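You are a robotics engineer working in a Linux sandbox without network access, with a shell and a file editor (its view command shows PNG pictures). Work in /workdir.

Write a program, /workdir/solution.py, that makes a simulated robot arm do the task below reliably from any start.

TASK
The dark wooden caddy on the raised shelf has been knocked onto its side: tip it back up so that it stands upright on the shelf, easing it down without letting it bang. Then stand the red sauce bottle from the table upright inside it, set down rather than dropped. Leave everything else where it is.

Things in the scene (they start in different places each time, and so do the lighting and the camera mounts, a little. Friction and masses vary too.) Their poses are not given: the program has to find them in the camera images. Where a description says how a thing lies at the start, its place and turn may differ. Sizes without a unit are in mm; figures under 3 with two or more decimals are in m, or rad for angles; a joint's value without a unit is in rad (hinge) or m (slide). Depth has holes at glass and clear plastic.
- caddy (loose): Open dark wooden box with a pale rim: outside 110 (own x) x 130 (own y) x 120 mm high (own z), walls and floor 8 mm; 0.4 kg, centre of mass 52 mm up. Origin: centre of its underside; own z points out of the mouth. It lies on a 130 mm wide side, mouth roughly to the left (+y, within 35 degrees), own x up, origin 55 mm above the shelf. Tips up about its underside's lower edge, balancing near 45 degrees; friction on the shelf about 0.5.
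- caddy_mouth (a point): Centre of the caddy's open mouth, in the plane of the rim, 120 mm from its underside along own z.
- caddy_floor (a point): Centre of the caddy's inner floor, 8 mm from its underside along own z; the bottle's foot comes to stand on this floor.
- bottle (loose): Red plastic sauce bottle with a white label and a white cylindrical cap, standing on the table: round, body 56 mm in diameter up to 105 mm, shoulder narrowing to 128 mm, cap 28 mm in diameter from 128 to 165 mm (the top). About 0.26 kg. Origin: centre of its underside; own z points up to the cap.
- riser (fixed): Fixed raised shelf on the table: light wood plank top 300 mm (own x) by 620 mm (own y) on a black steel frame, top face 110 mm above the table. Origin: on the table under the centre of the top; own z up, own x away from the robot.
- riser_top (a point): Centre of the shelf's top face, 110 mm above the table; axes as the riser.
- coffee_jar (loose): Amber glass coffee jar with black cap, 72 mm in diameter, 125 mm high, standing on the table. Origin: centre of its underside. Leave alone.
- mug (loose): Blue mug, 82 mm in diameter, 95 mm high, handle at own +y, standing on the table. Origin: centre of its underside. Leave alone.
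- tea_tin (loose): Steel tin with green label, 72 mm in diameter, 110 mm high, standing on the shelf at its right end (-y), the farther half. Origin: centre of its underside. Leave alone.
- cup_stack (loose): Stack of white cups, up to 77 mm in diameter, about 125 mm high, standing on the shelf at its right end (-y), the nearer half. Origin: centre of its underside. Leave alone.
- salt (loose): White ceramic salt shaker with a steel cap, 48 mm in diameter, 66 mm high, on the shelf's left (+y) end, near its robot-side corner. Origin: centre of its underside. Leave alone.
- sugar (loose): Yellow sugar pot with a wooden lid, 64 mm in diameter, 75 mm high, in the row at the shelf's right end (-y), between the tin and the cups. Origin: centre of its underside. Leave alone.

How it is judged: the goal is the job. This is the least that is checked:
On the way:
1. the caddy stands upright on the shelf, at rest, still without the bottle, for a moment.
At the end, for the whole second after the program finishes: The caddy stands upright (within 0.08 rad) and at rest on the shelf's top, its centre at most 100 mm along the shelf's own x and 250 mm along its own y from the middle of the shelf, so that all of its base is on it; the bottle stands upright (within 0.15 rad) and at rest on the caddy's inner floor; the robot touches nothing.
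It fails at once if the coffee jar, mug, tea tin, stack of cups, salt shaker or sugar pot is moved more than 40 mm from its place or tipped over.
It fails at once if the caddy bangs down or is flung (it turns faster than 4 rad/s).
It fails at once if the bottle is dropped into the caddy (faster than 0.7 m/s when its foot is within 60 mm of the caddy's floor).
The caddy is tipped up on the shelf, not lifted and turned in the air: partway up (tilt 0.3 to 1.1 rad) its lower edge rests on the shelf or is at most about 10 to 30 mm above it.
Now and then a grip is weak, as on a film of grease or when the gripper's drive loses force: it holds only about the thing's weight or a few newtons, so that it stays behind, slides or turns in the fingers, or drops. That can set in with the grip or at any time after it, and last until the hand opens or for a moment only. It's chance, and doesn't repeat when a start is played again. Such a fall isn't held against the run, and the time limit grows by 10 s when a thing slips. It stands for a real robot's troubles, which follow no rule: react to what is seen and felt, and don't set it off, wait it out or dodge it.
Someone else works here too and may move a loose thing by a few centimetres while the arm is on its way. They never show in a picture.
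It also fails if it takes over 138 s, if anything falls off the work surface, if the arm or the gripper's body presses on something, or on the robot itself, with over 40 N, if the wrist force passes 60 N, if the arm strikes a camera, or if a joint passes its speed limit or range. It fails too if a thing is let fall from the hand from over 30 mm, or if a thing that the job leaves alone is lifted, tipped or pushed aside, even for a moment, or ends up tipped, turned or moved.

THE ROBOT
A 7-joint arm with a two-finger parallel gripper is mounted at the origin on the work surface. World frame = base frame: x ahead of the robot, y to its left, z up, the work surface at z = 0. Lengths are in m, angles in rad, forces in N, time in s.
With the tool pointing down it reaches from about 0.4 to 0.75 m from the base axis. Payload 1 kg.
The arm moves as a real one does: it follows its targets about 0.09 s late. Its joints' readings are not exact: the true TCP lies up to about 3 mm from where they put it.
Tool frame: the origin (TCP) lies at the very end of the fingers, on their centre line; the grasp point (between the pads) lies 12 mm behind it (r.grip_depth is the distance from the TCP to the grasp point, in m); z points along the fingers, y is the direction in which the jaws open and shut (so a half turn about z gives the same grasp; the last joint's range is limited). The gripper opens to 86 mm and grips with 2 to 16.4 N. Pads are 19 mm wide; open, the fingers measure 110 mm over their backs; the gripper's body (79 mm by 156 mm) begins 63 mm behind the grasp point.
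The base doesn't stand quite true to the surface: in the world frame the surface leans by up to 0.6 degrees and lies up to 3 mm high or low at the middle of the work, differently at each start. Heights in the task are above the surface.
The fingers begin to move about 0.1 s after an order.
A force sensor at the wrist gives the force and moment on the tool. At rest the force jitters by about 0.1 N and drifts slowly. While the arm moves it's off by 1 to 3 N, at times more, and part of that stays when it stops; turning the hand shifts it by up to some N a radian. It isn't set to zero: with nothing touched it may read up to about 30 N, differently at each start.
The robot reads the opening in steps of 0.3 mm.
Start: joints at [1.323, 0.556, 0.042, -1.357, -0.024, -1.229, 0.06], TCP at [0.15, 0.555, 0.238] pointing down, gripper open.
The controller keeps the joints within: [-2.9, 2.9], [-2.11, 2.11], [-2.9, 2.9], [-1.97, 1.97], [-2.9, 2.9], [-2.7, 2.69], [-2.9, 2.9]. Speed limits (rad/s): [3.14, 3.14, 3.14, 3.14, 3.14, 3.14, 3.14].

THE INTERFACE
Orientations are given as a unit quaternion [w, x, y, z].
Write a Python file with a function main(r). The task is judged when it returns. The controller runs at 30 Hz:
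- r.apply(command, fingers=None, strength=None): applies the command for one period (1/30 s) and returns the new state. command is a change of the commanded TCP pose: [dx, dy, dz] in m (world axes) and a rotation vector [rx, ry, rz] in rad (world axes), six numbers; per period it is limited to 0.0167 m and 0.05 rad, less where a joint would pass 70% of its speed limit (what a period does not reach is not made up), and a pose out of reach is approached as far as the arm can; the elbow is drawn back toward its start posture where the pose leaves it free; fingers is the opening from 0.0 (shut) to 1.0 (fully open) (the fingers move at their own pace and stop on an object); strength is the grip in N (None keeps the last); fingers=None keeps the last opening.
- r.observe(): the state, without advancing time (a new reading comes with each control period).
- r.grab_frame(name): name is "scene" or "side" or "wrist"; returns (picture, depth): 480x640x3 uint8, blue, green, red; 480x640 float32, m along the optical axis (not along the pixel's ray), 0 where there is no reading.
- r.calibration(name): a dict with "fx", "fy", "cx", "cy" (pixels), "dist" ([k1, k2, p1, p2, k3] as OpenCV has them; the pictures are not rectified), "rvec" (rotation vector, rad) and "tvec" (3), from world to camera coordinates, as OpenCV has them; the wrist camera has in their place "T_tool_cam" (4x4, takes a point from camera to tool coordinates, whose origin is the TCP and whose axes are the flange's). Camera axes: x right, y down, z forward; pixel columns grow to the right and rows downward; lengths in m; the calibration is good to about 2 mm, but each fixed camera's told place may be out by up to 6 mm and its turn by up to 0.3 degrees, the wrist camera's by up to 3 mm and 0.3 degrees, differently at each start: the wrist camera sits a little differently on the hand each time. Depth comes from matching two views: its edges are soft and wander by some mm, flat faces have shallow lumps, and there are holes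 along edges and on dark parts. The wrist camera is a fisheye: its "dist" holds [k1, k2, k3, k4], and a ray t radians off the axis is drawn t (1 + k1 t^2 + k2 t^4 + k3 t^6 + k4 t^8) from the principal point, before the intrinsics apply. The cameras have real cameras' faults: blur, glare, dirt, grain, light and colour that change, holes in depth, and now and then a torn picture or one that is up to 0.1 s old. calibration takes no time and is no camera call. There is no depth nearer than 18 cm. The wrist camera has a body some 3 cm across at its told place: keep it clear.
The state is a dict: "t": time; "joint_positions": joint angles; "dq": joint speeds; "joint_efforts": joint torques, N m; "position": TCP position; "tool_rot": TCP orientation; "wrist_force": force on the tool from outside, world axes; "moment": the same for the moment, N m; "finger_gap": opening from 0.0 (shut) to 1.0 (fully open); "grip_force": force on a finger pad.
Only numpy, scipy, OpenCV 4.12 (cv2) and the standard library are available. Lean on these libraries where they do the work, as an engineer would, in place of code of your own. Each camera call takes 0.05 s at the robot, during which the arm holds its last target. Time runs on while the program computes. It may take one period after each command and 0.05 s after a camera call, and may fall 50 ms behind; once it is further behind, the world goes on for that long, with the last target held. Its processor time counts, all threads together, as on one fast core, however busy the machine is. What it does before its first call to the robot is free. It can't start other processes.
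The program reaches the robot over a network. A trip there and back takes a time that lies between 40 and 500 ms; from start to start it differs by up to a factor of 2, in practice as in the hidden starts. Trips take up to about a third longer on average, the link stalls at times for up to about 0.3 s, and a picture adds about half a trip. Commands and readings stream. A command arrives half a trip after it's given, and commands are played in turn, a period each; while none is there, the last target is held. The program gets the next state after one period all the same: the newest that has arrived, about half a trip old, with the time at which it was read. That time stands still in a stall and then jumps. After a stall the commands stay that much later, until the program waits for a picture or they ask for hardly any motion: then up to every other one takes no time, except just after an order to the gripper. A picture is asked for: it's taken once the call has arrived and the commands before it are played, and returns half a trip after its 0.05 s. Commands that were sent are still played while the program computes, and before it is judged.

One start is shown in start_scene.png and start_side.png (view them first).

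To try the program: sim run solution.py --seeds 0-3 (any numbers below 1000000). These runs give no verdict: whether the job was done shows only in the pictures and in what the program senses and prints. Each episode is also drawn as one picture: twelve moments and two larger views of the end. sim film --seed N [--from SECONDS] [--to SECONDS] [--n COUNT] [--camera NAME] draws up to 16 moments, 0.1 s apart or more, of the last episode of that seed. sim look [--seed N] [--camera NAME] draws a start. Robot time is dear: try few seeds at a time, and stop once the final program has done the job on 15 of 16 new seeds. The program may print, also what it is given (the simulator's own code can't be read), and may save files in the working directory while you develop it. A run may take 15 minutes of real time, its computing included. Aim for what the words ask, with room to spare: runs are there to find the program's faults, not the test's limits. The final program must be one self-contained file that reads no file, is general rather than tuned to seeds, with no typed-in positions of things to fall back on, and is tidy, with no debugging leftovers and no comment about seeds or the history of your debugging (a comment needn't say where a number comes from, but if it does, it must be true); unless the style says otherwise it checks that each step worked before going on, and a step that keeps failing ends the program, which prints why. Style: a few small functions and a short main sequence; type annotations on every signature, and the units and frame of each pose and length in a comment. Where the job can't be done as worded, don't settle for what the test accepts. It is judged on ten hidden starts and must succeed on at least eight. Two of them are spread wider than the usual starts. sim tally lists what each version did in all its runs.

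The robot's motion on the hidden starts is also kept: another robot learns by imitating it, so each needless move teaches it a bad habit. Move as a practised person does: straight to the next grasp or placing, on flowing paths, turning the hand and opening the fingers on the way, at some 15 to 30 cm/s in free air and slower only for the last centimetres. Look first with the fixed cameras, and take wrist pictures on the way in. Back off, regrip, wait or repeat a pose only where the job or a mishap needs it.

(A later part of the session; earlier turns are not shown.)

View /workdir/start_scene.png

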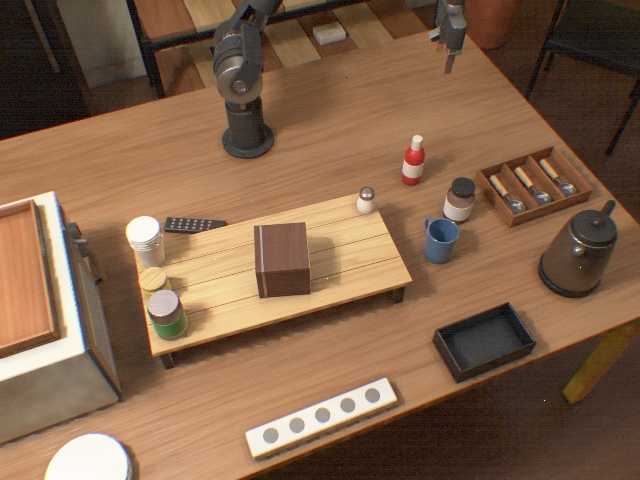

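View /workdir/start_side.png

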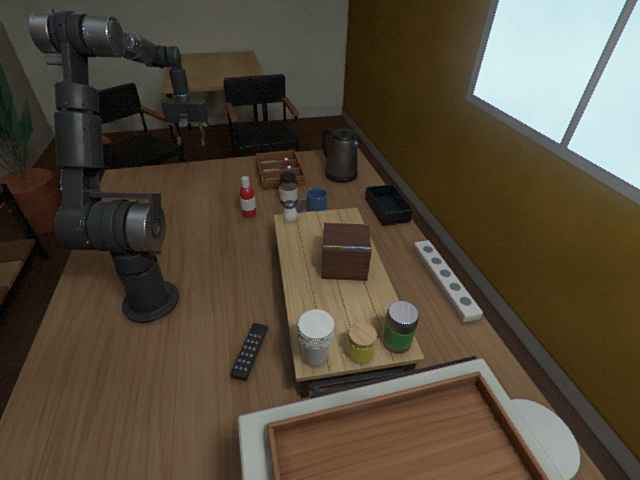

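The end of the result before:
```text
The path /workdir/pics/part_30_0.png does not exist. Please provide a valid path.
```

```bash
cd /workdir; cat > mv.py <<'E'
from lg import *
import sys
for a in sys.argv[1:]:
    k,t=a.split(':');t=float(t);L=load(k);st=[s for _,_,s in L['steps']]+[f[2] for f in L['frames']];st.sort(key=lambda s:s['t'])
    sc=survey(W(L,0),None);T=[s['t'] for s in st];P=np.array([s['position'] for s in st])-sc.bottle.translation*[1,1,0]
    print(k,[(f[0],round(f[2]['t']-t,2)) for f in L['frames'] if abs(f[2]['t']-t)<3])
    for dt in(-1.2,-.9,-.6,-.4,-.2,0,.2):
        p=np.array([np.interp(t+dt,T,c) for c in P.T]);print('   ',dt,p,np.linalg.norm(p).round(3))
E
python3 mv.py 22655:15.6 22217:16.3 22987:16.3 22210:5.8 22349:17.3 26251:15.4; sim film --seed 33 --from 15.4 --to 16.9 --n 16 --camera wrist
```

View /workdir/pics/part_1_30.png

```text
22655 [('scene', 0.78), ('wrist', 1.62)]
    -1.2 [-0.0964 -0.3745  0.2731] 0.473
    -0.9 [-0.0791 -0.3008  0.2844] 0.421
    -0.6 [-0.06   -0.2256  0.2892] 0.372
    -0.4 [-0.0473 -0.173   0.2892] 0.34
    -0.2 [-0.034  -0.1228  0.2854] 0.313
    0 [-0.0239 -0.0837  0.269 ] 0.283
    0.2 [-0.0187 -0.0642  0.2562] 0.265
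22217 [('scene', 0.58), ('wrist', 1.4)]
    -1.2 [ 0.0502 -0.3184  0.2883] 0.432
    -0.9 [ 0.038  -0.2407  0.2885] 0.378
    -0.6 [ 0.0242 -0.1643  0.2891] 0.333
    -0.4 [ 0.017  -0.1159  0.2784] 0.302
    -0.2 [ 0.0102 -0.0703  0.2566] 0.266
    0 [ 0.0069 -0.047   0.2438] 0.248
    0.2 [ 0.0047 -0.0312  0.2348] 0.237
22987 [('scene', -0.06), ('wrist', 0.75)]
    -1.2 [ 0.029  -0.1523  0.2893] 0.328
    -0.9 [ 0.016  -0.0858  0.2688] 0.283
    -0.6 [ 0.0103 -0.0553  0.2499] 0.256
    -0.4 [ 0.0065 -0.035   0.2373] 0.24
    -0.2 [ 0.0027 -0.0146  0.2247] 0.225
    0 [-0.0001 -0.0001  0.2156] 0.216
    0.2 [-0.0005  0.0003  0.2152] 0.215
22210 [('wrist', -0.94)]
    -1.2 [ 0.0097 -0.0195  0.2131] 0.214
    -0.9 [ 0.0091 -0.0198  0.2123] 0.213
    -0.6 [ 0.0093 -0.0198  0.2134] 0.215
    -0.4 [ 0.0093 -0.0197  0.2136] 0.215
    -0.2 [ 0.0091 -0.0198  0.2126] 0.214
    0 [ 0.0079 -0.0223  0.2003] 0.202
    0.2 [ 0.0037 -0.0242  0.1741] 0.176
22349 [('scene', 0.03), ('wrist', 1.0)]
    -1.2 [-0.0791 -0.1566  0.2882] 0.337
    -0.9 [-0.0445 -0.0919  0.2702] 0.289
    -0.6 [-0.0264 -0.0572  0.2494] 0.257
    -0.4 [-0.0183 -0.0415  0.2399] 0.244
    -0.2 [-0.0102 -0.0259  0.2305] 0.232
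    0 [-0.0021 -0.0103  0.221 ] 0.221
    0.2 [-0.0007 -0.0081  0.2191] 0.219
26251 [('scene', 0.92), ('wrist', 1.79)]
    -1.2 [ 0.0431 -0.3888  0.2849] 0.484
    -0.9 [ 0.0348 -0.3092  0.2899] 0.425
    -0.6 [ 0.0258 -0.2308  0.2901] 0.372
    -0.4 [ 0.0185 -0.179   0.289 ] 0.34
    -0.2 [ 0.0118 -0.1279  0.2888] 0.316
    0 [ 0.0061 -0.0819  0.2689] 0.281
    0.2 [ 0.0034 -0.0511  0.2497] 0.255
picture: /workdir/pics/part_2_33.png
```

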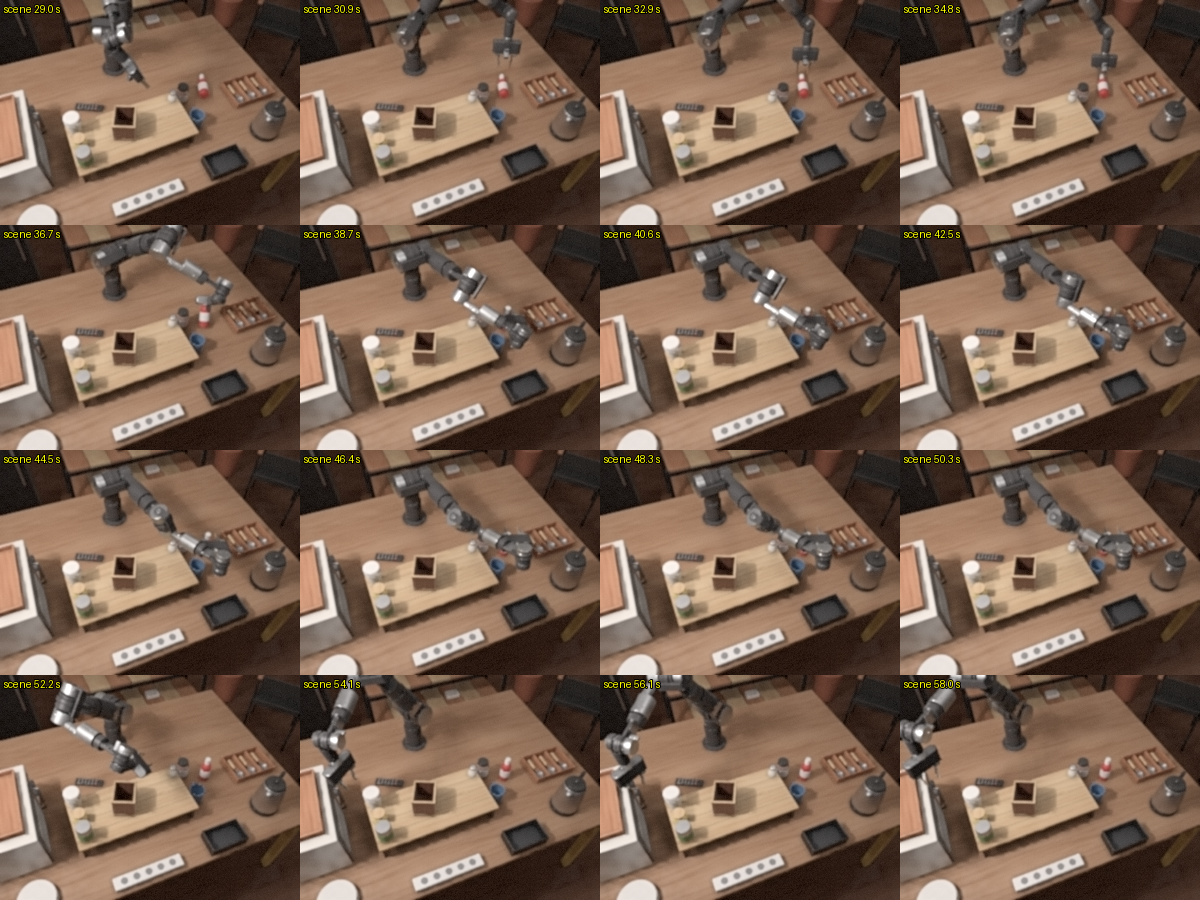

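```bash
cd /workdir; cat > t5.py <<'E'
from lg import *
FB=S.fit_bottle
def fb(c,g,u):
    x=FB(c,g,u)
    if x[0]>.45:print('   ',round(x[0],2),is_upright(g),x[1].translation,round(x[1].translation[2]-g.translation[2],3))
    return x
S.fit_bottle=fb
for k in (23645,21841,22210):
  L=load(k);sh=find_shelf(cl(L,0));print(k)
  for i,f in enumerate(L['frames']):
    n=f[0];c=cl(L,i);print(n,round(f[2]['t'],1))
    try:
        if n!='wrist':c=levelled(c,sh);cd=find_caddy(c,sh)
        find_bottle(c,sh,cd)
    except Mishap:pass
E
OMP_NUM_THREADS=1 python3 t5.py | tr '\n' ' ' | sed 's/scene/\nscene/g;s/side/\nside/g;s/wrist/\nwrist/g'
```

```text
23645 
scene 0.4     0.77 True [ 0.4756  0.4116 -0.0033] -0.003 
wrist 4.8     0.94 True [ 0.4725  0.4102 -0.0038] -0.004 
scene 14.8     0.73 False [0.4518 0.4268 0.0213] -0.007 
wrist 18.5 
scene 27.2     0.75 False [0.4481 0.4211 0.0221] -0.006 
wrist 31.6     0.97 False [0.4433 0.423  0.0204] -0.008 
scene 41.2 
side 42.0 
scene 42.5 
side 43.3 
scene 45.2 
side 45.9 
scene 46.5 
side 47.4     0.51 False [0.7654 0.255  0.0383] 0.01 
scene 48.3 
side 49.0 
scene 49.7     0.62 True [ 0.4057 -0.4921  0.0205] 0.021 
scene 54.7     0.76 True [ 0.4791  0.406  -0.0038] -0.004 
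wrist 55.5     0.45 True [ 0.3241 -0.5031  0.0223] 0.022 
wrist 56.3 
scene 58.0     0.77 True [ 0.4809  0.4069 -0.0035] -0.004 
scene 63.1     0.74 True [ 0.4807  0.4071 -0.0046] -0.005 
wrist 63.9     0.93 True [ 0.4785  0.4081 -0.0041] -0.004 
side 70.5     0.54 False [0.7671 0.2424 0.0397] 0.012 
scene 75.3     0.79 True [ 0.5663 -0.11    0.1228] 0.013 21841 
scene 0.5     0.73 True [0.4253 0.5027 0.0026] 0.003 
wrist 5.0     0.94 True [ 0.4276  0.4958 -0.0033] -0.003 
scene 15.6     0.72 False [0.4039 0.5108 0.0267] -0.001 
wrist 19.8 
scene 30.1     0.76 False [0.4049 0.5081 0.0277] -0.0 
wrist 35.4     0.97 False [0.3999 0.5052 0.0238] -0.004 
scene 45.2 
side 46.2     0.68 True [ 0.4233  0.4959 -0.0025] -0.003 
scene 50.7     0.73 True [0.4228 0.5018 0.0073] 0.007 
wrist 51.7     0.92 True [ 0.422   0.4988 -0.0036] -0.004 
side 58.8 
scene 63.5     0.8 True [ 0.444  -0.1116  0.1195] 0.009 22210 
scene 0.5     0.52 True [ 0.3062 -0.5118  0.0183] 0.018     0.74 True [0.3988 0.3337 0.0078] 0.008 
wrist 4.9     0.94 True [ 0.3936  0.3269 -0.0005] -0.001 
scene 16.8     0.72 False [0.3936 0.3625 0.0339] 0.006 
wrist 21.0 
scene 31.5     0.75 False [0.3943 0.3619 0.0341] 0.006 
wrist 36.3     0.97 False [0.387 0.36  0.027] -0.001     0.45 False [0.5664 0.5812 0.0374] 0.009 
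scene 45.8 
side 46.7     0.7 True [0.4166 0.3322 0.0063] 0.006 
scene 49.2     0.74 True [0.4139 0.3366 0.0072] 0.007 
wrist 50.1     0.94 True [0.4103 0.3287 0.0007] 0.001 
scene 54.9     0.75 True [0.4112 0.3337 0.0072] 0.007 
scene 57.1     0.71 True [0.4124 0.334  0.0047] 0.005 
wrist 58.0     0.94 True [0.4084 0.3277 0.0006] 0.001 
side 64.6     0.5 False [0.4258 0.7655 0.0391] 0.011     0.54 False [0.59   0.7607 0.0387] 0.011     0.54 False [0.4245 0.6166 0.0264] -0.002     0.57 False [0.5935 0.6155 0.0302] 0.002 
scene 69.5     0.82 True [ 0.6003 -0.1681  0.1183] 0.008
```

```bash
cd /workdir; cat > solution.py <<'E'
"""Tip the caddy upright on the shelf, then stand the sauce bottle in it.

The hand pinches a side wall of the caddy at the mouth and swings with it about its lower edge.
It then carries the bottle over by the cap and lowers it until the floor is felt. After a mishap
it lets go, looks again and does what is left; a fallen bottle is tipped up like the caddy.

Units: m, rad, N, s. A Pose takes a thing's own coordinates to the world (robot base) frame,
and points are in the world frame, unless a comment names another frame.
"""
from collections.abc import Callable, Iterator
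from itertools import product
from typing import Any, NamedTuple

import cv2
import numpy as np
from scipy import ndimage
from scipy.interpolate import make_interp_spline
from scipy.optimize import least_squares
from scipy.spatial import cKDTree
from scipy.spatial.transform import RigidTransform as Pose
from scipy.spatial.transform import Rotation, Slerp

Array = np.ndarray
Route = list[tuple[Pose, float]]  # TCP poses, each with the speed (m/s) of the leg that leads to it
Fit = tuple[float, Pose]  # the share of the points that a pose explains, and the pose
Surface = Callable[[Array, Array], Array]  # (points, eye) in a thing's own frame -> distances, m

X, Y, Z = np.eye(3)

# The things, in m, each in its own frame.
SHELF_SIZE, SHELF_HEIGHT = np.array([0.300, 0.620]), 0.110
CADDY_HALF_X, CADDY_HALF_Y, CADDY_HEIGHT, WALL = 0.055, 0.065, 0.120, 0.008
BOTTLE_RADIUS, BOTTLE_HEIGHT = 0.028, 0.165
CAP, CAP_MIDDLE = 0.028, 0.147  # the cap's diameter, and the height at which it is held
BOTTLE_PROFILE = np.array([[0, 0], [BOTTLE_RADIUS, 0], [BOTTLE_RADIUS, 0.105], [CAP / 2, 0.128],
                           [CAP / 2, BOTTLE_HEIGHT], [0, BOTTLE_HEIGHT]])  # (radius, height)

# The arm, in m; the link lengths are fitted to its joint and TCP readings.
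SHOULDER, UPPER_ARM, FOREARM, WRIST_TO_TCP = 0.282 * Z, 0.453, 0.352, 0.309
REACH = (0.455, 0.805)  # shoulder to wrist, elbow folded and stretched
JAW_SPAN, GRIP_DEPTH = 0.086, 0.012
# Balls (x, y, z, radius; m, tool frame) that stand in for fingers, gripper body, camera and wrist.
HAND = np.array([[0, y, z, 0.016] for y in (-0.035, 0.035) for z in (-0.012, -0.045)]
                + [[0, y, -0.110, 0.048] for y in (-0.045, 0, 0.045)]
                + [[0.071, 0.017, -0.145, 0.025]]
                + [[0, 0, z, 0.050] for z in (-0.18, -0.24, -0.31)])

RATE = 30  # Hz
FAST, CAREFUL, SLOW, CREEP = 0.26, 0.15, 0.06, 0.006  # m/s
TURN_PER_METRE = 4.0  # rad/m: a leg's speed times this limits the hand's rate of turn
GRIP, TOUCH = 16.4, 4.0  # N: the pinch; the rise in force that ends a set-down
BUMP, HARD_BUMP = 20.0, 40.0  # N that stop a move, and a move with a thing held aloft
OPENING = 0.056  # m between the pads on the way to a grasp
CRUISE = 0.285  # m: TCP height that clears everything on the shelf
LANDING = [-0.055, -0.11, -1], [0.055, 0.15, 1]  # m, shelf frame: where a tipped thing may end up
VIEW_RADIUS = 1.1  # m from the base, beyond which nothing is looked at
ROUNDS = 6  # of looking and doing what is left


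class Mishap(Exception):
    """A step did not work; the text says why."""


# ---------------------------------------------------------------- geometry

def shift(offset: Array) -> Pose:
    """A translation by `offset` (m)."""
    return Pose.from_translation(offset)


def turn(axis: Array, angle: float, centre: Array = np.zeros(3)) -> Pose:
    """A turn by `angle` (rad) about the unit `axis` through `centre` (m)."""
    rotation = Rotation.from_rotvec(axis * angle)
    return Pose.from_components(centre - rotation.apply(centre), rotation)


def axis_of(pose: Pose, own_axis: Array = Z) -> Array:
    """The world direction of one of a thing's own axes."""
    return pose.rotation.apply(own_axis)


def is_upright(pose: Pose) -> bool:
    return bool(axis_of(pose)[2] > 0.9)


def stood(foot: Array, yaw: float) -> Pose:
    """A thing standing with its origin at `foot` (m), turned by `yaw` (rad)."""
    return shift(foot) * turn(Z, yaw)


def laid(centre: Array, heading: float, length: float) -> Pose:
    """A thing of `length` (m) lying around `centre` (m), own x up, own z toward `heading` (rad)."""
    return stood(centre, heading + np.pi) * turn(Y, -np.pi / 2) * shift(-Z * length / 2)


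def pinch(point: Array, pitch: float, roll: float = 0.0) -> Pose:
    """The TCP, in a thing's own frame, with the pads at `point` (m) and the jaws along own y.

    The hand comes from own +z, leaning by `pitch` (rad) toward own +x. The camera is on its -x
    side, or on the other with a `roll` of pi.
    """
    return shift(point) * turn(Y, np.pi + pitch) * turn(Z, roll) * shift(GRIP_DEPTH * Z)


def tool_pose(state: dict[str, Any]) -> Pose:
    return Pose.from_components(state["position"],
                                Rotation.from_quat(state["tool_rot"], scalar_first=True))


def over_shelf(points: Array, shelf: Pose) -> Array:
    """Which points lie on, above or below the shelf's top."""
    return np.all(abs(shelf.inv().apply(points)[..., :2]) < SHELF_SIZE / 2 + 0.01, axis=-1)


def around_caddy(points: Array, caddy: Pose, room: float) -> Array:
    """Which points lie within `room` (m) of the caddy's bounding box."""
    half = np.array([CADDY_HALF_X, CADDY_HALF_Y, CADDY_HEIGHT / 2])
    return np.all(abs(caddy.inv().apply(points) - half[2] * Z) < half + room, axis=1)


def on_caddy(points: Array, caddy: Pose) -> Array:
    """Which points are the caddy's own, not those of something in it."""
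    own = caddy.inv().apply(points)
    inside = np.all(abs(own[:, :2]) + WALL + 0.007 < [CADDY_HALF_X, CADDY_HALF_Y], axis=1)
    return around_caddy(points, caddy, 0.008) & ~(inside & (own[:, 2] > 0.03))


def around_bottle(points: Array, bottle: Pose, room: float) -> Array:
    """Which points lie within `room` (m) of the bottle's bounding cylinder."""
    own = bottle.inv().apply(points)
    return ((np.hypot(*own.T[:2]) < BOTTLE_RADIUS + room)
            & (abs(own[:, 2] - BOTTLE_HEIGHT / 2) < BOTTLE_HEIGHT / 2 + room))


def caddy_surface(points: Array, eye: Array) -> Array:
    """Distances (m) to those of the caddy's faces that are turned to the eye; own frame."""
    outer = np.array([[-CADDY_HALF_X, -CADDY_HALF_Y, 0], [CADDY_HALF_X, CADDY_HALF_Y, CADDY_HEIGHT]])
    inner = outer + [[WALL, WALL, WALL], [-WALL, -WALL, 0]]
    distances = []
    for (box, outward), axis, end in product(((outer, 1), (inner, -1)), range(3), range(2)):
        is_mouth = (axis, end) == (2, 1)
        if outward * (2 * end - 1) * (eye[axis] - box[end, axis]) <= 0 or (is_mouth and box is inner):
            continue
        face = box.copy()
        face[:, axis] = box[end, axis]
        to_rim = is_mouth * np.min(inner[1, :2] - abs(points[:, :2]), axis=1).clip(0)
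        distances.append(np.hypot(np.linalg.norm(points - np.clip(points, *face), axis=1), to_rim))
    return np.min(distances, axis=0)


def bottle_surface(points: Array, _eye: Array) -> Array:
    """Distances (m) to the bottle's skin; own frame."""
    edges = np.diff(BOTTLE_PROFILE, axis=0)
    offsets = np.c_[np.hypot(*points.T[:2]), points[:, 2]][:, None] - BOTTLE_PROFILE[:-1]
    along = ((offsets * edges).sum(axis=2) / (edges ** 2).sum(axis=1)).clip(0, 1)
    return np.linalg.norm(offsets - along[..., None] * edges, axis=2).min(axis=1)


# ---------------------------------------------------------------- seeing

class Cloud(NamedTuple):
    points: Array  # n x 3, m
    red: Array  # n, whether a point is much redder than most
    eye: Array  # the camera's place, m


class Scene(NamedTuple):
    shelf: Pose  # the centre of its top
    caddy: Pose
    bottle: Pose
    others: Array  # n x 3, m: the points of everything but caddy and bottle


def take_cloud(r: Any, camera: str) -> Cloud:
    """Take a picture and return its points around the work, up to 0.5 m high."""
    picture, depth = r.grab_frame(camera)
    cal = r.calibration(camera)
    jump = cv2.dilate(depth, None) - cv2.erode(np.where(depth > 0, depth, 9), None)
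    sound = (depth > 0) & (jump < 0.01 + 0.015 * depth)  # soft edges give points in mid-air
    stride = 2 if camera == "wrist" else 1
    rows, cols = stride * np.array(np.nonzero(sound[::stride, ::stride]))
    if len(rows) < 1000:
        raise Mishap("the picture has no depth")
    pixels = np.c_[cols, rows].astype(float)[:, None]
    matrix = np.array([[cal["fx"], 0, cal["cx"]], [0, cal["fy"], cal["cy"]], [0, 0, 1]])
    if camera == "wrist":
        rays = cv2.fisheye.undistortPoints(pixels, matrix, cal["dist"])
        pose = tool_pose(r.observe()) * Pose.from_matrix(cal["T_tool_cam"])
    else:
        rays = cv2.undistortPoints(pixels, matrix, cal["dist"])
        pose = Pose.from_components(cal["tvec"], Rotation.from_rotvec(cal["rvec"])).inv()
    points = pose.apply(np.c_[rays[:, 0], np.ones(len(rows))] * depth[rows, cols, None])
    near = (np.hypot(*points.T[:2]) < VIEW_RADIUS) & (-0.04 < points[:, 2]) & (points[:, 2] < 0.5)
    _, green, red = cv2.blur(picture, (3, 3))[rows[near], cols[near]].T + 5.0
    return Cloud(points[near], red / green > 1.25 * np.median(red / green), pose.translation)


def levelled(cloud: Cloud, shelf: Pose) -> Cloud:
    """A fixed camera's cloud rid of its error in height, as measured on the shelf's top."""
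    heights = cloud.points[over_shelf(cloud.points, shelf), 2] - SHELF_HEIGHT
    heights = heights[abs(heights) < 0.02]
    if len(heights) < 500:
        raise Mishap("the shelf is not to be seen")
    return cloud._replace(points=cloud.points - np.median(heights) * Z)


def blobs(points: Array, least: int) -> list[Array]:
    """Groups of `least` points or more that hang together, seen from above."""
    if len(points) < least:
        return []
    cells = tuple(((points[:, :2] - points[:, :2].min(axis=0)) / 0.008).astype(int).T)
    grid = np.zeros(np.max(cells, axis=1) + 1, bool)
    grid[cells] = True
    labels = ndimage.label(grid, np.ones((3, 3)))[0][cells]
    return [points[labels == k] for k in np.flatnonzero(np.bincount(labels) >= least)]


def outline(points: Array) -> tuple[Array, Array, float]:
    """Centre (m, z = 0), short and long side (m) and the short side's heading (rad), from above."""
    centre, size, degrees = cv2.minAreaRect(points[:, :2].astype(np.float32))
    return np.r_[centre, 0.0], np.sort(size), np.radians(degrees + 90 * (size[0] > size[1]))


def fit(surface: Surface, guess: Pose, points: Array, eye: Array) -> Fit:
    """Shift and yaw `guess` until the thing's surface lies on the points."""
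    points = points[::len(points) // 700 + 1]
    centre, to_own = points.mean(axis=0), guess.inv().as_matrix()
    seen = np.vstack([points, eye]) - centre

    def misfit(move: Array) -> Array:
        own = Rotation.from_rotvec(-move[3] * Z).apply(seen - move[:3]) + centre
        own = own @ to_own[:3, :3].T + to_own[:3, 3]
        return np.r_[surface(own[:-1], own[-1]), 0.01 * move[3]]  # pins a round thing's yaw

    move = np.zeros(4)  # x, y, z (m) and yaw (rad)
    for scale in (0.008, 0.002):
        result = least_squares(misfit, move, loss="cauchy", f_scale=scale, x_scale=[1, 1, 1, 15],
                               ftol=1e-3, max_nfev=15)
        move = result.x
    share = float(np.mean(np.exp(-(result.fun / 0.005) ** 2)))
    return share, shift(move[:3]) * turn(Z, move[3], centre) * guess


def best(fits: list[Fit], least_share: float, name: str) -> Pose:
    """The pose of the best fit, which has to explain `least_share` of its points."""
    good = [found for found in fits if found[0] > least_share]
    if not good:
        raise Mishap(f"the {name} is not to be seen")
    return max(good, key=lambda found: found[0])[1]


def find_shelf(cloud: Cloud) -> Pose:
    """The rectangle of the shelf's size that is most filled with points at the shelf's height."""
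    points, cell = cloud.points[abs(cloud.points[:, 2] - SHELF_HEIGHT) < 0.02], 0.005
    fits = []
    for yaw in np.radians(np.arange(-20, 21, 1.5)):
        grid = np.zeros((round(2 * VIEW_RADIUS / cell),) * 2, np.float32)
        grid[tuple(((turn(Z, -yaw).apply(points)[:, :2] + VIEW_RADIUS) / cell).astype(int).T)] = 1
        _, filled, _, (col, row) = cv2.minMaxLoc(cv2.blur(grid, (SHELF_SIZE[::-1] / cell).astype(int)))
        centre = np.r_[np.array([row, col]) * cell - VIEW_RADIUS, SHELF_HEIGHT]
        fits.append((filled, turn(Z, yaw) * shift(centre)))
    return best(fits, 0.35, "shelf")


def at_caddy_height(cloud: Cloud) -> Array:
    """The points from 0.02 to 0.13 m above the shelf."""
    return cloud.points[abs(cloud.points[:, 2] - SHELF_HEIGHT - 0.075) < 0.055]


def lying_guesses(points: Array) -> list[Pose]:
    """The caddy lying within the upper points' outline, its mouth to the left."""
    centre, _, heading = outline(points[points[:, 2] >= np.median(points[:, 2])])
    return [laid(centre + (SHELF_HEIGHT + CADDY_HALF_X) * Z, mouth, CADDY_HEIGHT)
            for mouth in heading + np.arange(4) * np.pi / 2 if np.sin(mouth) > 0.6]


def is_closed_on_top(points: Array, lying: Pose) -> bool:
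    """Whether points fill most of the 8 by 8 cm in the middle of a lying caddy's upper face."""
    own = lying.inv().apply(points) - [CADDY_HALF_X, 0, CADDY_HEIGHT / 2]
    middle = own[np.all(abs(own) < [0.007, 0.04, 0.04], axis=1)]
    return len(np.unique(middle[:, 1:] // 0.01, axis=0)) > 0.6 * 8 * 8


def find_caddy(cloud: Cloud, shelf: Pose) -> Pose:
    """The caddy on the shelf, lying or standing, in a fixed camera's levelled cloud."""
    points, fits = at_caddy_height(cloud), []
    for blob in blobs(points[over_shelf(points, shelf)], 400):
        centre, size, heading = outline(blob)
        if size[0] > 0.095 and size[1] < 0.20:
            lying = [guess for guess in lying_guesses(blob) if is_closed_on_top(blob, guess)]
            standing = [stood(centre + SHELF_HEIGHT * Z, heading + yaw) for yaw in (0, np.pi / 2)]
            fits += [fit(caddy_surface, guess, blob, cloud.eye) for guess in lying or standing]
    return best(fits, 0.55, "caddy")


def refind_lying_caddy(cloud: Cloud, expected: Pose) -> Pose:
    """The lying caddy in a wrist picture, in which the fingers hide part of it."""
    points = at_caddy_height(cloud)
    points = points[around_caddy(points, expected, 0.06)]
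    guesses = [expected, *lying_guesses(points)] if len(points) > 400 else []
    return best([fit(caddy_surface, guess, points, cloud.eye) for guess in guesses], 0.75, "caddy")


def fit_bottle(cloud: Cloud, guess: Pose, usable: Array) -> Fit:
    """Fit the bottle to the `usable` points around `guess`; both cap and body have to show.

    Red adds to the share but is not required, as glare can wash it out.
    """
    bottle = guess
    for room in (0.018, 0.010):
        near = usable & around_bottle(cloud.points, bottle, room)
        if near.sum() < 120:
            return 0.0, guess
        share, bottle = fit(bottle_surface, bottle, cloud.points[near], cloud.eye)
    own = bottle.inv().apply(cloud.points[near])
    skin = bottle_surface(own, cloud.eye) < 0.004
    on_cap = own[skin, 2] > BOTTLE_PROFILE[3, 1]
    if min(on_cap.sum(), (~on_cap).sum()) < 10 or abs(bottle.translation - guess.translation)[2] > 0.03:
        return 0.0, guess
    return share + 0.15 * (cloud.red[near][skin].mean() > 0.15), bottle


def find_bottle(cloud: Cloud, shelf: Pose, caddy: Pose, least_share: float) -> Pose:
    """The bottle, standing or else lying, on the table, the shelf or the caddy's floor."""
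    height = cloud.points[:, 2] - SHELF_HEIGHT * over_shelf(cloud.points, shelf)
    usable = (height > 0.018) & (height < 0.19) & ~on_caddy(cloud.points, caddy)

    def footprints(low: float, high: float, least: int) -> Iterator[tuple[Array, Array, float]]:
        for blob in blobs(cloud.points[usable & (low < height) & (height < high)], least):
            centre, size, heading = outline(blob)
            if 0.2 < np.linalg.norm(centre) < 0.9:
                yield centre + SHELF_HEIGHT * over_shelf(centre, shelf) * Z, size, heading

    fits = [fit_bottle(cloud, stood(centre, 0), usable)
            for centre, size, _ in footprints(0.135, 0.18, 12) if size[1] < 0.08]
    if all(share <= least_share for share, _ in fits):
        fits = [fit_bottle(cloud, laid(centre + BOTTLE_RADIUS * Z, across + side, BOTTLE_HEIGHT), usable)
                for centre, size, across in footprints(0.031, 0.065, 100) if size[0] < 0.09 < size[1] < 0.2
                for side in (-np.pi / 2, np.pi / 2)]
    return best(fits, least_share, "bottle")


def look(r: Any, cameras: tuple[str, ...], find: Callable[[Cloud], Any]) -> Any:
    """What `find` makes of the first of the cameras' pictures in which it succeeds."""
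    for camera in cameras[:-1]:
        try:
            return find(take_cloud(r, camera))
        except Mishap as mishap:
            print(f"{camera} camera: {mishap}")
    return find(take_cloud(r, cameras[-1]))


def survey(cloud: Cloud, shelf: Pose | None) -> Scene:
    """The things in a fixed camera's cloud; the shelf is looked for only if it is not known yet."""
    shelf = find_shelf(cloud) if shelf is None else shelf
    cloud = levelled(cloud, shelf)
    caddy = find_caddy(cloud, shelf)
    bottle = find_bottle(cloud, shelf, caddy, 0.7)
    theirs = around_caddy(cloud.points, caddy, 0.025) | around_bottle(cloud.points, bottle, 0.02)
    return Scene(shelf, caddy, bottle, cloud.points[~theirs])


# ---------------------------------------------------------------- moving

def sample(poses: Pose, knots: Array, times: Array) -> Pose:
    """Poses on straight legs between `poses`, which are passed at the times `knots`."""
    return Pose.from_components(make_interp_spline(knots, poses.translation, k=1)(times),
                                Slerp(knots, poses.rotation)(times))


def leg_turns(poses: Pose) -> Array:
    """The angle (rad) from each pose to the next."""
    return (poses.rotation[:-1].inv() * poses.rotation[1:]).magnitude()


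def trajectory(start: Pose, route: Route, ease: float) -> Pose:
    """One TCP pose per period along the route, its start, corners and end blended over `ease` (s)."""
    poses = Pose.concatenate([start] + [pose for pose, _ in route])
    lengths = np.maximum(np.linalg.norm(np.diff(poses.translation, axis=0), axis=1),
                         leg_turns(poses) / TURN_PER_METRE)
    knots = np.r_[0, np.cumsum(lengths / [speed for _, speed in route] + 1e-4)]
    times = np.arange(-ease / 2, knots[-1] + ease / 2 + 1 / RATE, 1 / RATE).clip(0, knots[-1])
    window = np.hanning(2 * int(ease * RATE / 2) + 1)
    smooth = ndimage.convolve1d(sample(poses, knots, times).as_matrix(), window / window.sum(),
                                axis=0, mode="nearest")
    return Pose.from_components(smooth[:, :3, 3], Rotation.from_matrix(smooth[:, :3, :3]))


class Arm:
    """Streams smooth motions and keeps track of `target`, the TCP pose that its commands lead to."""

    def __init__(self, r: Any) -> None:
        self.r = r
        self.target = tool_pose(r.observe())

    def gap(self) -> float:
        """The opening, m."""
        return self.r.observe()["finger_gap"] * JAW_SPAN

    def force(self) -> Array:
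        """The wrist's reading, N; it has an unknown offset."""
        return self.r.observe()["wrist_force"]

    def holds(self, width: float) -> bool:
        """Whether the fingers are stopped by a thing `width` (m) thick."""
        return width - 0.004 < self.gap() < width + 0.008

    def holds_firmly(self, width: float) -> bool:
        return self.holds(width) and self.r.observe()["grip_force"] > 0.8 * GRIP

    def wait(self, seconds: float, until: Callable[[], bool] = lambda: False) -> bool:
        """Hold still for at most that long; return whether `until` came true."""
        for _ in range(round(seconds * RATE)):
            self.r.apply(np.zeros(6))
            if until():
                return True
        return False

    def glide(self, route: Route, ease: float = 0.6, opening: float | None = None,
              until: Callable[[], bool] = lambda: False, bump: float = BUMP) -> bool:
        """Follow the route, the fingers going to `opening` (m); return whether `until` cut it short."""
        free = self.force()
        for pose in trajectory(self.target, route, ease):
            self.r.apply(np.r_[pose.translation - self.target.translation,
                               (pose.rotation * self.target.rotation.inv()).as_rotvec()],
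                         fingers=None if opening is None else opening / JAW_SPAN)
            self.target = pose
            if np.linalg.norm(self.force() - free) > bump:
                raise Mishap("the hand ran into something")
            if until():
                return True
        return False

    def look(self, cameras: tuple[str, ...], find: Callable[[Cloud], Any]) -> Any:
        """Look once the arm has caught up with its commands, and go on from where it is read to be."""
        self.wait(0.1)
        found = look(self.r, cameras, find)
        self.target = tool_pose(self.r.observe())
        return found

    def grip(self, width: float) -> None:
        """Close on a thing `width` (m) thick."""
        self.r.apply(np.zeros(6), fingers=0.0, strength=GRIP)
        self.wait(2.0, lambda: self.holds_firmly(width) or self.gap() < width / 2)
        self.wait(0.1)
        if not self.holds_firmly(width):
            raise Mishap("the fingers got no firm hold")
        self.target = tool_pose(self.r.observe())

    def release(self) -> None:
        """Open until what was held is free."""
        free = min(self.gap() + 0.004, OPENING - 0.002)
        self.r.apply(np.zeros(6), fingers=OPENING / JAW_SPAN)
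        if not self.wait(3.0, lambda: self.gap() > free):
            raise Mishap("the fingers do not open")

    def set_down(self, width: float) -> None:
        """Sink with a thing `width` (m) thick until the upward force has risen by TOUCH; let go."""
        readings = [self.force()[2]]

        def landed() -> bool:
            readings.append(self.force()[2])
            smooth = ndimage.median_filter(readings, 5, mode="mirror")
            return smooth[-1] > smooth.min() + TOUCH or not self.holds(width)

        route = [(shift(-0.010 * Z) * self.target, CREEP), (shift(-0.040 * Z) * self.target, 2 * CREEP)]
        if not self.glide(route, ease=0.1, until=landed, bump=np.inf):
            raise Mishap("nothing was felt underneath")
        self.release()

    def way_out(self) -> Route:
        """Draw the open fingers clear of what they held."""
        return [(shift(0.03 * Z) * self.target * shift(-0.035 * Z), FAST)]


# ---------------------------------------------------------------- planning

class Tipping(NamedTuple):
    """One way to tip a lying thing upright; the poses are the TCP's, in the thing's own frame."""
    view: Pose
    entry: Pose
    grasp: Pose
    edge: float  # m from the thing's origin down to the edge it turns about
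    width: float  # m between the pads
    yaw: float  # rad that it turns about the vertical on the way up, where the reach needs it
    cost: float  # added to the route's effort


def caddy_tippings() -> Iterator[Tipping]:
    """Pinch either side wall at the mouth, the inner finger passing under the upper wall."""
    inset, headroom = 0.016, 0.020  # m: pads behind the rim, finger's axis from the upper wall
    for side, pitch, yaw in product((-1, 1), (0.6, 0.75, 0.87), (0.0, -0.3, 0.3, -0.55, 0.55)):
        wall = side * (CADDY_HALF_Y - WALL / 2)
        height = CADDY_HALF_X - WALL - (headroom + inset * np.sin(pitch)) / np.cos(pitch)
        grasp = pinch(np.array([height, wall, CADDY_HEIGHT - inset]), pitch)
        view = pinch(np.array([CADDY_HALF_X + 0.04, 0.7 * wall, CADDY_HEIGHT + 0.05]), pitch + 0.35)
        yield Tipping(view, shift(0.015 * X + 0.042 * Z) * grasp, grasp, CADDY_HALF_X, WALL, yaw,
                      abs(pitch - 0.75) + 5 * abs(yaw))


def bottle_tippings() -> Iterator[Tipping]:
    """Pinch a fallen bottle's cap."""
    for pitch, roll, yaw in product((0.6, 0.85, 1.1, 1.3), (0.0, np.pi), (0.0, -0.7, 0.7, -1.4, 1.4)):
        grasp = pinch(CAP_MIDDLE * Z, pitch, roll)
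        yield Tipping(pinch(0.11 * X + 0.13 * Z, 1.3, roll), grasp * shift(-0.045 * Z), grasp,
                      BOTTLE_RADIUS, CAP, yaw, abs(pitch - 0.85) + abs(yaw))


def joint_room(tools: Pose) -> Array:
    """How far the arm is from a limit at each TCP pose: m of reach, or an eighth of a wrist's rad."""
    wrist = tools.apply(-WRIST_TO_TCP * Z) - SHOULDER
    reach = np.linalg.norm(wrist, axis=1)
    bend = np.arccos(((FOREARM ** 2 + reach ** 2 - UPPER_ARM ** 2) / (2 * FOREARM * reach)).clip(-1, 1))
    forearm = Rotation.from_euler("ZY", np.c_[np.arctan2(wrist[:, 1], wrist[:, 0]),
                                              np.arccos(wrist[:, 2] / reach) + bend])
    joints = (forearm.inv() * tools.rotation * Rotation.from_rotvec(np.pi * Z)).as_euler("ZYZ")
    return np.min([reach - REACH[0], REACH[1] - reach, *(([2.9, 2.7, 2.9] - abs(joints)).T / 8)], axis=0)


def obstacles_in(scene: Scene) -> cKDTree:
    """The points of things on table and shelf, up to just below where the hand starts."""
    return cKDTree(scene.others[(scene.others[:, 2] > 0.02) & (scene.others[:, 2] < 0.22)][::3])


def effort(start: Pose, route: Route, obstacles: cKDTree) -> float:
    """A route's cost: the hand's turning (rad), and much more for coming near a limit or a thing."""
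    poses = Pose.concatenate([start] + [pose for pose, _ in route])
    tools = sample(poses, np.arange(len(poses)), np.arange(1, 4 * len(route) + 1) / 4)
    balls = tools.as_matrix()[:, None, :3] @ np.c_[HAND[:, :3], np.ones(len(HAND))][..., None]
    room = (obstacles.query(balls[..., 0], distance_upper_bound=0.1)[0] - HAND[:, 3]).min(axis=1)
    shortfall = np.r_[(0.05 - joint_room(tools)) / 0.025, (0.03 - room) / 0.012].clip(0)
    return float(leg_turns(poses).sum() + (shortfall ** 2).sum())


def raised(tool: Pose) -> Pose:
    """The TCP pose, lifted to the cruising height if it is below it."""
    return shift(max(0.0, CRUISE - tool.translation[2]) * Z) * tool


def arch(arm: Arm, way_out: Route, end: Pose) -> Route:
    """A free move to the TCP pose `end` that, unless short, rises above the things on the shelf."""
    start = way_out[-1][0] if way_out else arm.target
    via = sample(Pose.concatenate([start, end]), np.array([0, 1]), np.array([0.25, 0.75]))
    is_long = np.linalg.norm((end.translation - start.translation)[:2]) > 0.12
    return way_out + [(raised(pose), FAST) for pose in via if is_long] + [(end, FAST)]


def swing(tool: Pose, thing: Pose, way: Tipping, shelf: Pose, steps: int) -> Route:
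    """Turn the held thing upright about its lower edge.

    On the shelf, the edge slides if it would else land near the shelf's side or the row of things.
    """
    pivot, hinge = thing.apply(-way.edge * X), axis_of(thing, Y)
    landing = shelf.inv().apply(turn(Z, way.yaw, pivot).apply(pivot - way.edge * axis_of(thing)))
    slide = shelf.rotation.apply(np.clip(landing, *LANDING) - landing) * (landing[2] > -0.03)
    slide += 0.002 * Z  # so that small errors do not grind the edge into the surface
    return [(shift(slide * share) * turn(Z, way.yaw * share, pivot)
             * turn(hinge, share * np.pi / 2, pivot) * tool, CAREFUL if share < 0.92 else SLOW)
            for share in np.arange(1, steps + 1) / steps]


def cap_grasp(foot: Array, lean: float, yaw: float) -> Pose:
    """The TCP on the cap of a bottle standing at `foot` (m), leaning by `lean` toward `yaw` (rad)."""
    return stood(foot, yaw) * pinch(CAP_MIDDLE * Z, lean)


def carry(grasp: Pose, foot: Array, caddy: Pose, spin: float) -> Route:
    """Lift the bottle from `foot` (m) and bring it over the caddy, turning it by `spin` (rad)."""
    above = caddy.apply((CADDY_HEIGHT + 0.035) * Z)
    across = (above - foot) * [1, 1, 0]
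    stops = [(foot + 0.02 * Z, 0.0, CAREFUL), (np.r_[foot[:2], max(0.19, foot[2] + 0.12)], 0.1, FAST),
             (above - across * (1 - 0.07 / np.linalg.norm(across)), 0.3, FAST), (above, 1.0, FAST)]
    return [(shift(place - foot) * turn(Z, spin * share, foot) * grasp, speed)
            for place, share, speed in stops]


def plan_fetch(arm: Arm, way_out: Route, scene: Scene) -> tuple[Route, float, float, float]:
    """The route to just above the cap, and the easiest lean, yaw and spin (rad) for the bottle."""
    obstacles = obstacles_in(scene)
    foot = scene.bottle.translation * [1, 1, 0]
    foot[2] = SHELF_HEIGHT * over_shelf(foot, scene.shelf)

    def approach(grasp: Pose) -> Route:
        return arch(arm, way_out, shift(0.057 * Z) * grasp)  # as near as the wrist camera has depth

    def cost(choice: tuple[float, float, float]) -> float:
        grasp = cap_grasp(foot, *choice[:2])
        route = approach(grasp) + [(grasp, SLOW)] + carry(grasp, foot, scene.caddy, choice[2])
        return effort(arm.target, route, obstacles) + 2 * abs(choice[0])

    lean, yaw, spin = min(product((0.0, -0.3, 0.3), np.arange(10) * np.pi / 5, (0.0, -0.7)), key=cost)
    return approach(cap_grasp(foot, lean, yaw)), lean, yaw, spin


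# ---------------------------------------------------------------- the job

def tip_up(arm: Arm, way_out: Route, scene: Scene, expected: Pose, ways: Iterator[Tipping],
           find: Callable[[Cloud], Pose]) -> Pose:
    """Tip the thing lying at `expected` upright and let go of it; return where it should stand."""
    obstacles = obstacles_in(scene)

    def cost(way: Tipping) -> float:
        grasp = expected * way.grasp
        route = arch(arm, way_out, expected * way.view) + [(expected * way.entry, SLOW), (grasp, SLOW)]
        return way.cost + effort(arm.target, route + swing(grasp, expected, way, scene.shelf, 3), obstacles)

    way = min(ways, key=cost)
    arm.glide(arch(arm, way_out, expected * way.view), opening=OPENING)
    thing = arm.look(("wrist", "wrist"), find)
    if axis_of(thing) @ axis_of(expected) < 0.8:
        raise Mishap("the thing to tip up does not lie as it did")
    route = [(thing * way.view, CAREFUL), (thing * way.entry, CAREFUL), (thing * way.grasp, SLOW)]
    was_moved = np.linalg.norm(route[0][0].translation - arm.target.translation) > 0.025
    arm.glide(route if was_moved else route[1:], ease=0.4)
    arm.grip(way.width)

    in_hand = arm.target.inv() * thing
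    if arm.glide(swing(arm.target, thing, way, scene.shelf, 18), bump=HARD_BUMP,
                 until=lambda: not arm.holds(way.width)):
        raise Mishap("the thing slipped from the fingers while it was tipped")
    standing = arm.target * in_hand
    arm.set_down(way.width)
    return standing


def lift_bottle(arm: Arm, route: Route) -> None:
    """Carry the bottle along the route; put it back if the grip weakens while it is still rising."""
    start = arm.target

    def failing() -> bool:
        rising = np.linalg.norm((arm.target.translation - start.translation)[:2]) < 0.02
        return not (arm.holds_firmly(CAP) if rising else arm.holds(CAP))

    if not arm.glide(route, until=failing, bump=HARD_BUMP):
        return
    back = [(shift(0.03 * Z) * start, CAREFUL), (shift(0.005 * Z) * start, SLOW)]
    if arm.holds(CAP) and not arm.glide(back[int(arm.target.translation[2] < back[0][0].translation[2]):],
                                        until=lambda: not arm.holds(CAP)):
        arm.set_down(CAP)
        raise Mishap("the grip on the bottle weakened")
    raise Mishap("the bottle slipped from the fingers")


def fetch_bottle(arm: Arm, way_out: Route, scene: Scene) -> tuple[Pose, Pose]:
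    """Take the bottle and hold it over the caddy; return the bottle in the tool frame, and the caddy."""
    route, lean, yaw, spin = plan_fetch(arm, way_out, scene)
    arm.glide(route, opening=OPENING)
    caddy = look(arm.r, ("scene", "side"),
                 lambda cloud: find_caddy(levelled(cloud, scene.shelf), scene.shelf))
    if not is_upright(caddy):
        raise Mishap("the caddy does not stand")
    bottle = arm.look(("wrist", "wrist"), lambda cloud: find_bottle(cloud, scene.shelf, caddy, 0.85))
    if not is_upright(bottle):
        raise Mishap("the bottle does not stand")
    grasp = cap_grasp(bottle.translation, lean, yaw)
    arm.glide([(shift(0.045 * Z) * grasp, CAREFUL), (grasp, 1.5 * SLOW)], ease=0.4)
    arm.grip(CAP)
    in_hand = arm.target.inv() * bottle
    lift_bottle(arm, carry(arm.target, bottle.translation, caddy, spin))
    return in_hand, caddy


def place_bottle(arm: Arm, in_hand: Pose, caddy: Pose, shelf: Pose) -> None:
    """Stand the held bottle in the caddy. One picture shows both, so the camera's error cancels."""
    def foot_to_floor(cloud: Cloud) -> Array:
        cloud = levelled(cloud, shelf)
        seen = find_caddy(cloud, shelf)
        bottle = fit_bottle(cloud, arm.target * in_hand, ~on_caddy(cloud.points, seen))
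        if not is_upright(seen):
            raise Mishap("the caddy is not seen to stand")
        return seen.apply(WALL * Z) - best([bottle], 0.6, "held bottle").translation

    try:
        way = arm.look(("side", "scene", "side"), foot_to_floor)
    except Mishap as mishap:
        print(f"{mishap}: going by where caddy and bottle were last seen")
        way = caddy.apply(WALL * Z) - (arm.target * in_hand).translation
    steps = [(way * [1, 1, 0.05], CAREFUL), (way + 0.025 * Z, CAREFUL), (way + 0.005 * Z, SLOW)]
    if not arm.holds(CAP) or arm.glide([(shift(step) * arm.target, speed) for step, speed in steps],
                                       ease=0.4, until=lambda: not arm.holds(CAP)):
        raise Mishap("the bottle slipped from the fingers")
    arm.set_down(CAP)


def work(arm: Arm, scene: Scene) -> None:
    """Do what is left of the job, and end with the hand clear."""
    way_out: Route = []
    if not is_upright(scene.caddy):
        scene = scene._replace(caddy=tip_up(arm, way_out, scene, scene.caddy, caddy_tippings(),
                                            lambda cloud: refind_lying_caddy(cloud, scene.caddy)))
        way_out = arm.way_out()
    if not is_upright(scene.bottle):
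        scene = scene._replace(bottle=tip_up(arm, way_out, scene, scene.bottle, bottle_tippings(),
                                             lambda cloud: find_bottle(cloud, scene.shelf, scene.caddy, 0.85)))
        way_out = arm.way_out()
    in_hand, caddy = fetch_bottle(arm, way_out, scene)
    place_bottle(arm, in_hand, caddy, scene.shelf)
    arm.glide(arm.way_out(), bump=np.inf)


def back_off(arm: Arm) -> None:
    """After a mishap, let go and rise clear of everything."""
    arm.release()
    if arm.target.translation[2] < CRUISE:
        route = arm.way_out()
        arm.glide(route + [(raised(route[-1][0]), FAST)], bump=np.inf)


def is_done(scene: Scene) -> bool:
    foot = scene.caddy.inv().apply(scene.bottle.translation)  # m, caddy frame
    return (is_upright(scene.caddy) and is_upright(scene.bottle)
            and bool(np.all(abs(foot - WALL * Z) < [CADDY_HALF_X, CADDY_HALF_Y, 0.02])))


def main(r: Any) -> None:
    arm, shelf = Arm(r), None
    for _ in range(ROUNDS):
        try:
            scene = arm.look(("scene", "side", "scene", "side"), lambda cloud: survey(cloud, shelf))
            shelf = scene.shelf
            if is_done(scene):
                print("done: the bottle stands in the upright caddy")
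                return
            work(arm, scene)
            trouble = "the bottle is not seen to stand in the caddy"
        except Mishap as mishap:
            trouble = str(mishap)
            print(f"{r.observe()['t']:.1f} s: {trouble}")
            back_off(arm)
    print(f"giving up after {ROUNDS} rounds: {trouble}")
E
python3 - <<'E'
s=open('/workdir/rec.txt').read()
s=s.replace("_main = main\n","""_main = main
_pf, _sw = plan_fetch, swing
def plan_fetch(*a):
    x = _pf(*a); print('fetch', np.round(x[1:], 2), a[2].bottle.translation); return x
def swing(tool, thing, way, shelf, steps):
    if steps > 5: print('swing', way.grasp.translation, way.yaw, thing.translation, axis_of(thing))
    return _sw(tool, thing, way, shelf, steps)
""")
open('/workdir/rec.txt','w').write(s)
s=open('/workdir/lay.txt').read()
s=s.replace("sc = survey(r, None)","sc = survey(take_cloud(r,'scene'), None)").replace("obstacles_in(sc.points[~around_bottle(sc.points, sc.bottle, 0.02)])","obstacles_in(sc)").replace("over_cap(","(lambda g: shift(.057*Z)*g)(").replace("arch(arm.target, ","arch(arm, [], ")
open('/workdir/lay.txt','w').write(s)
E
cat > t2.py <<'E'
from lg import *
import time
class R:
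    def __init__(s,o):s.o=o
    def grab_frame(s,n):return s.o[n][0]
    def calibration(s,n):return s.o[n+'_c']
    def observe(s):return s.o['s']
for f in sorted(glob.glob('d/cap*')):
    r=R(pickle.load(open(f,'rb')));t=time.process_time();arm=Arm(r)
    sc=survey(take_cloud(r,'scene'),None);ob=obstacles_in(sc);t1=time.process_time()
    try:e=survey(take_cloud(r,'side'),None).bottle.translation-sc.bottle.translation
    except Mishap as m:e=m
    def rt(w):return arch(arm,[],sc.caddy*w.view)+[(sc.caddy*w.entry,1),(sc.caddy*w.grasp,1)]+swing(sc.caddy*w.grasp,sc.caddy,w,sc.shelf,3)
    cost=lambda w:w.cost+effort(arm.target,rt(w),ob)
    t2=time.process_time();w=min(caddy_tippings(),key=cost);c=cost(w);t3=time.process_time();R_=rt(w)
    arm.target=R_[-1][0];sc=sc._replace(caddy=arm.target*w.grasp.inv());ro,l,y,sp=plan_fetch(arm,arm.way_out(),sc);t4=time.process_time()
    g=cap_grasp(sc.bottle.translation,l,y);r2=ro+[(g,1)]+carry(g,sc.bottle.translation,sc.caddy,sp)
    print(f[-9:-4],w.grasp.translation[:2],w.yaw,round(c,1),joint_room(Pose.concatenate([p for p,_ in R_])).min().round(3),'|',l,round(y,1),sp,round(effort(arm.target,r2,ob),1),joint_room(Pose.concatenate([p for p,_ in r2])).min().round(3),np.round([t1-t,t3-t2,t4-t3],2),e)
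E
OMP_NUM_THREADS=1 python3 t2.py
```

```text
21905 [-0.0034 -0.061 ] 0.0 2.4 0.075 | 0.0 4.4 0.0 0.8 0.058 [0.3  0.14 0.19] [ 0.0038  0.0007 -0.0025]
22210 [-0.0122 -0.061 ] 0.0 12.8 0.016 | 0.0 4.4 0.0 1.2 0.052 [0.35 0.16 0.19] [ 0.0016 -0.0027  0.0061]
22991 [-0.0034  0.061 ] 0.0 2.5 0.076 | 0.0 4.4 0.0 0.8 0.084 [0.35 0.14 0.2 ] [ 0.0006 -0.0082  0.0053]
25105 [-0.0034 -0.061 ] 0.0 2.4 0.071 | 0.0 4.4 0.0 0.8 0.07 [0.32 0.15 0.19] [-0.0003 -0.0042 -0.0018]
19238 [-0.0034  0.061 ] 0.0 2.5 0.069 | 0.0 5.0 0.0 0.8 0.076 [0.31 0.14 0.2 ] [ 0.0013  0.0063 -0.0021]
19261 [-0.0122 -0.061 ] 0.0 6.0 0.029 | -0.3 4.4 0.0 1.2 0.054 [0.34 0.14 0.18] [-0.0076 -0.0081 -0.    ]
20108 [-0.0034 -0.061 ] 0.0 2.4 0.071 | 0.0 4.4 0.0 0.8 0.07 [0.32 0.13 0.19] [-0.008  -0.0023 -0.0001]
20584 [-0.0034  0.061 ] 0.0 2.4 0.066 | 0.3 4.4 0.0 0.5 0.06 [0.32 0.14 0.2 ] [-0.0138  0.0052 -0.0037]
20618 [-0.0034 -0.061 ] 0.0 2.4 0.078 | 0.0 4.4 0.0 0.8 0.079 [0.31 0.13 0.19] [-0.006  -0.0071 -0.0009]
21067 [-0.0034  0.061 ] 0.0 2.5 0.071 | 0.0 4.4 0.0 0.8 0.05 [0.31 0.14 0.18] [ 0.0048  0.0017 -0.0105]
21122 [-0.0034  0.061 ] -0.3 4.3 0.04 | 0.3 4.4 0.0 4.2 0.019 [0.26 0.12 0.19] [ 0.0019 -0.0096  0.0017]
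21841 [-0.0034  0.061 ] 0.0 2.4 0.082 | 0.0 4.4 0.0 0.8 0.058 [0.3  0.13 0.19] [ 0.0022 -0.0059 -0.0061]
22349 [-0.0034 -0.061 ] 0.0 2.4 0.055 | 0.3 4.4 0.0 0.5 0.062 [0.3  0.13 0.18] [-0.0081 -0.0005  0.0022]
22510 [-0.0034  0.061 ] 0.0 2.5 0.082 | 0.0 4.4 0.0 1.1 0.043 [0.25 0.13 0.18] [0.0028 0.0033 0.0029]
22517 [-0.0122 -0.061 ] 0.0 2.4 0.053 | 0.0 4.4 0.0 0.9 0.054 [0.25 0.12 0.15] [-0.0001 -0.0051 -0.0009]
22655 [-0.0122 -0.061 ] 0.0 9.3 0.024 | 0.3 4.4 0.0 0.9 0.052 [0.26 0.12 0.17] [ 0.     -0.0031 -0.002 ]
22671 [-0.0034 -0.061 ] 0.0 2.4 0.067 | 0.0 5.0 0.0 0.9 0.071 [0.28 0.12 0.16] [ 0.0112 -0.0056  0.0042]
23428 [-0.0034  0.061 ] 0.0 2.5 0.09 | 0.3 4.4 0.0 0.6 0.069 [0.24 0.14 0.2 ] [-0.0042 -0.0029 -0.0018]
23454 [-0.0034  0.061 ] 0.0 2.5 0.072 | 0.0 5.0 0.0 0.8 0.08 [0.3  0.12 0.19] [-0.0049 -0.0082 -0.0017]
23717 [-0.0034 -0.061 ] 0.0 2.4 0.081 | 0.3 4.4 0.0 0.7 0.059 [0.31 0.13 0.17] [ 0.0027 -0.0003 -0.0009]
24111 [-0.0034  0.061 ] 0.0 2.5 0.075 | 0.0 5.0 0.0 0.8 0.071 [0.3  0.12 0.18] [-0.0001 -0.0041 -0.0102]
24378 [-0.0034  0.061 ] 0.0 2.4 0.085 | 0.3 4.4 0.0 0.5 0.089 [0.3  0.13 0.19] [ 0.0026 -0.0005 -0.005 ]
24692 [-0.0122 -0.061 ] 0.0 2.8 0.065 | 0.0 5.0 0.0 2.0 0.028 [0.29 0.13 0.18] [-0.0042 -0.0089 -0.0075]
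24885 [-0.0034  0.061 ] -0.3 4.2 0.052 | 0.0 4.4 0.0 2.1 0.028 [0.29 0.13 0.18] [ 0.0027 -0.003  -0.0025]
25305 [-0.0034 -0.061 ] 0.0 2.4 0.059 | 0.3 4.4 0.0 0.5 0.061 [0.27 0.13 0.17] [-0.0056 -0.0031  0.0026]
25468 [-0.0034  0.061 ] -0.3 4.1 0.058 | 0.0 4.4 0.0 1.4 0.033 [0.33 0.14 0.18] [-0.0068  0.0011 -0.0025]
26251 [-0.0034  0.061 ] -0.3 4.2 0.052 | 0.0 4.4 0.0 2.4 0.026 [0.31 0.14 0.2 ] [-0.0021 -0.0016  0.    ]
26901 [-0.0034 -0.061 ] 0.3 4.0 0.053 | 0.0 4.4 0.0 0.8 0.048 [0.32 0.13 0.19] [-0.0056 -0.0046 -0.0031]
```

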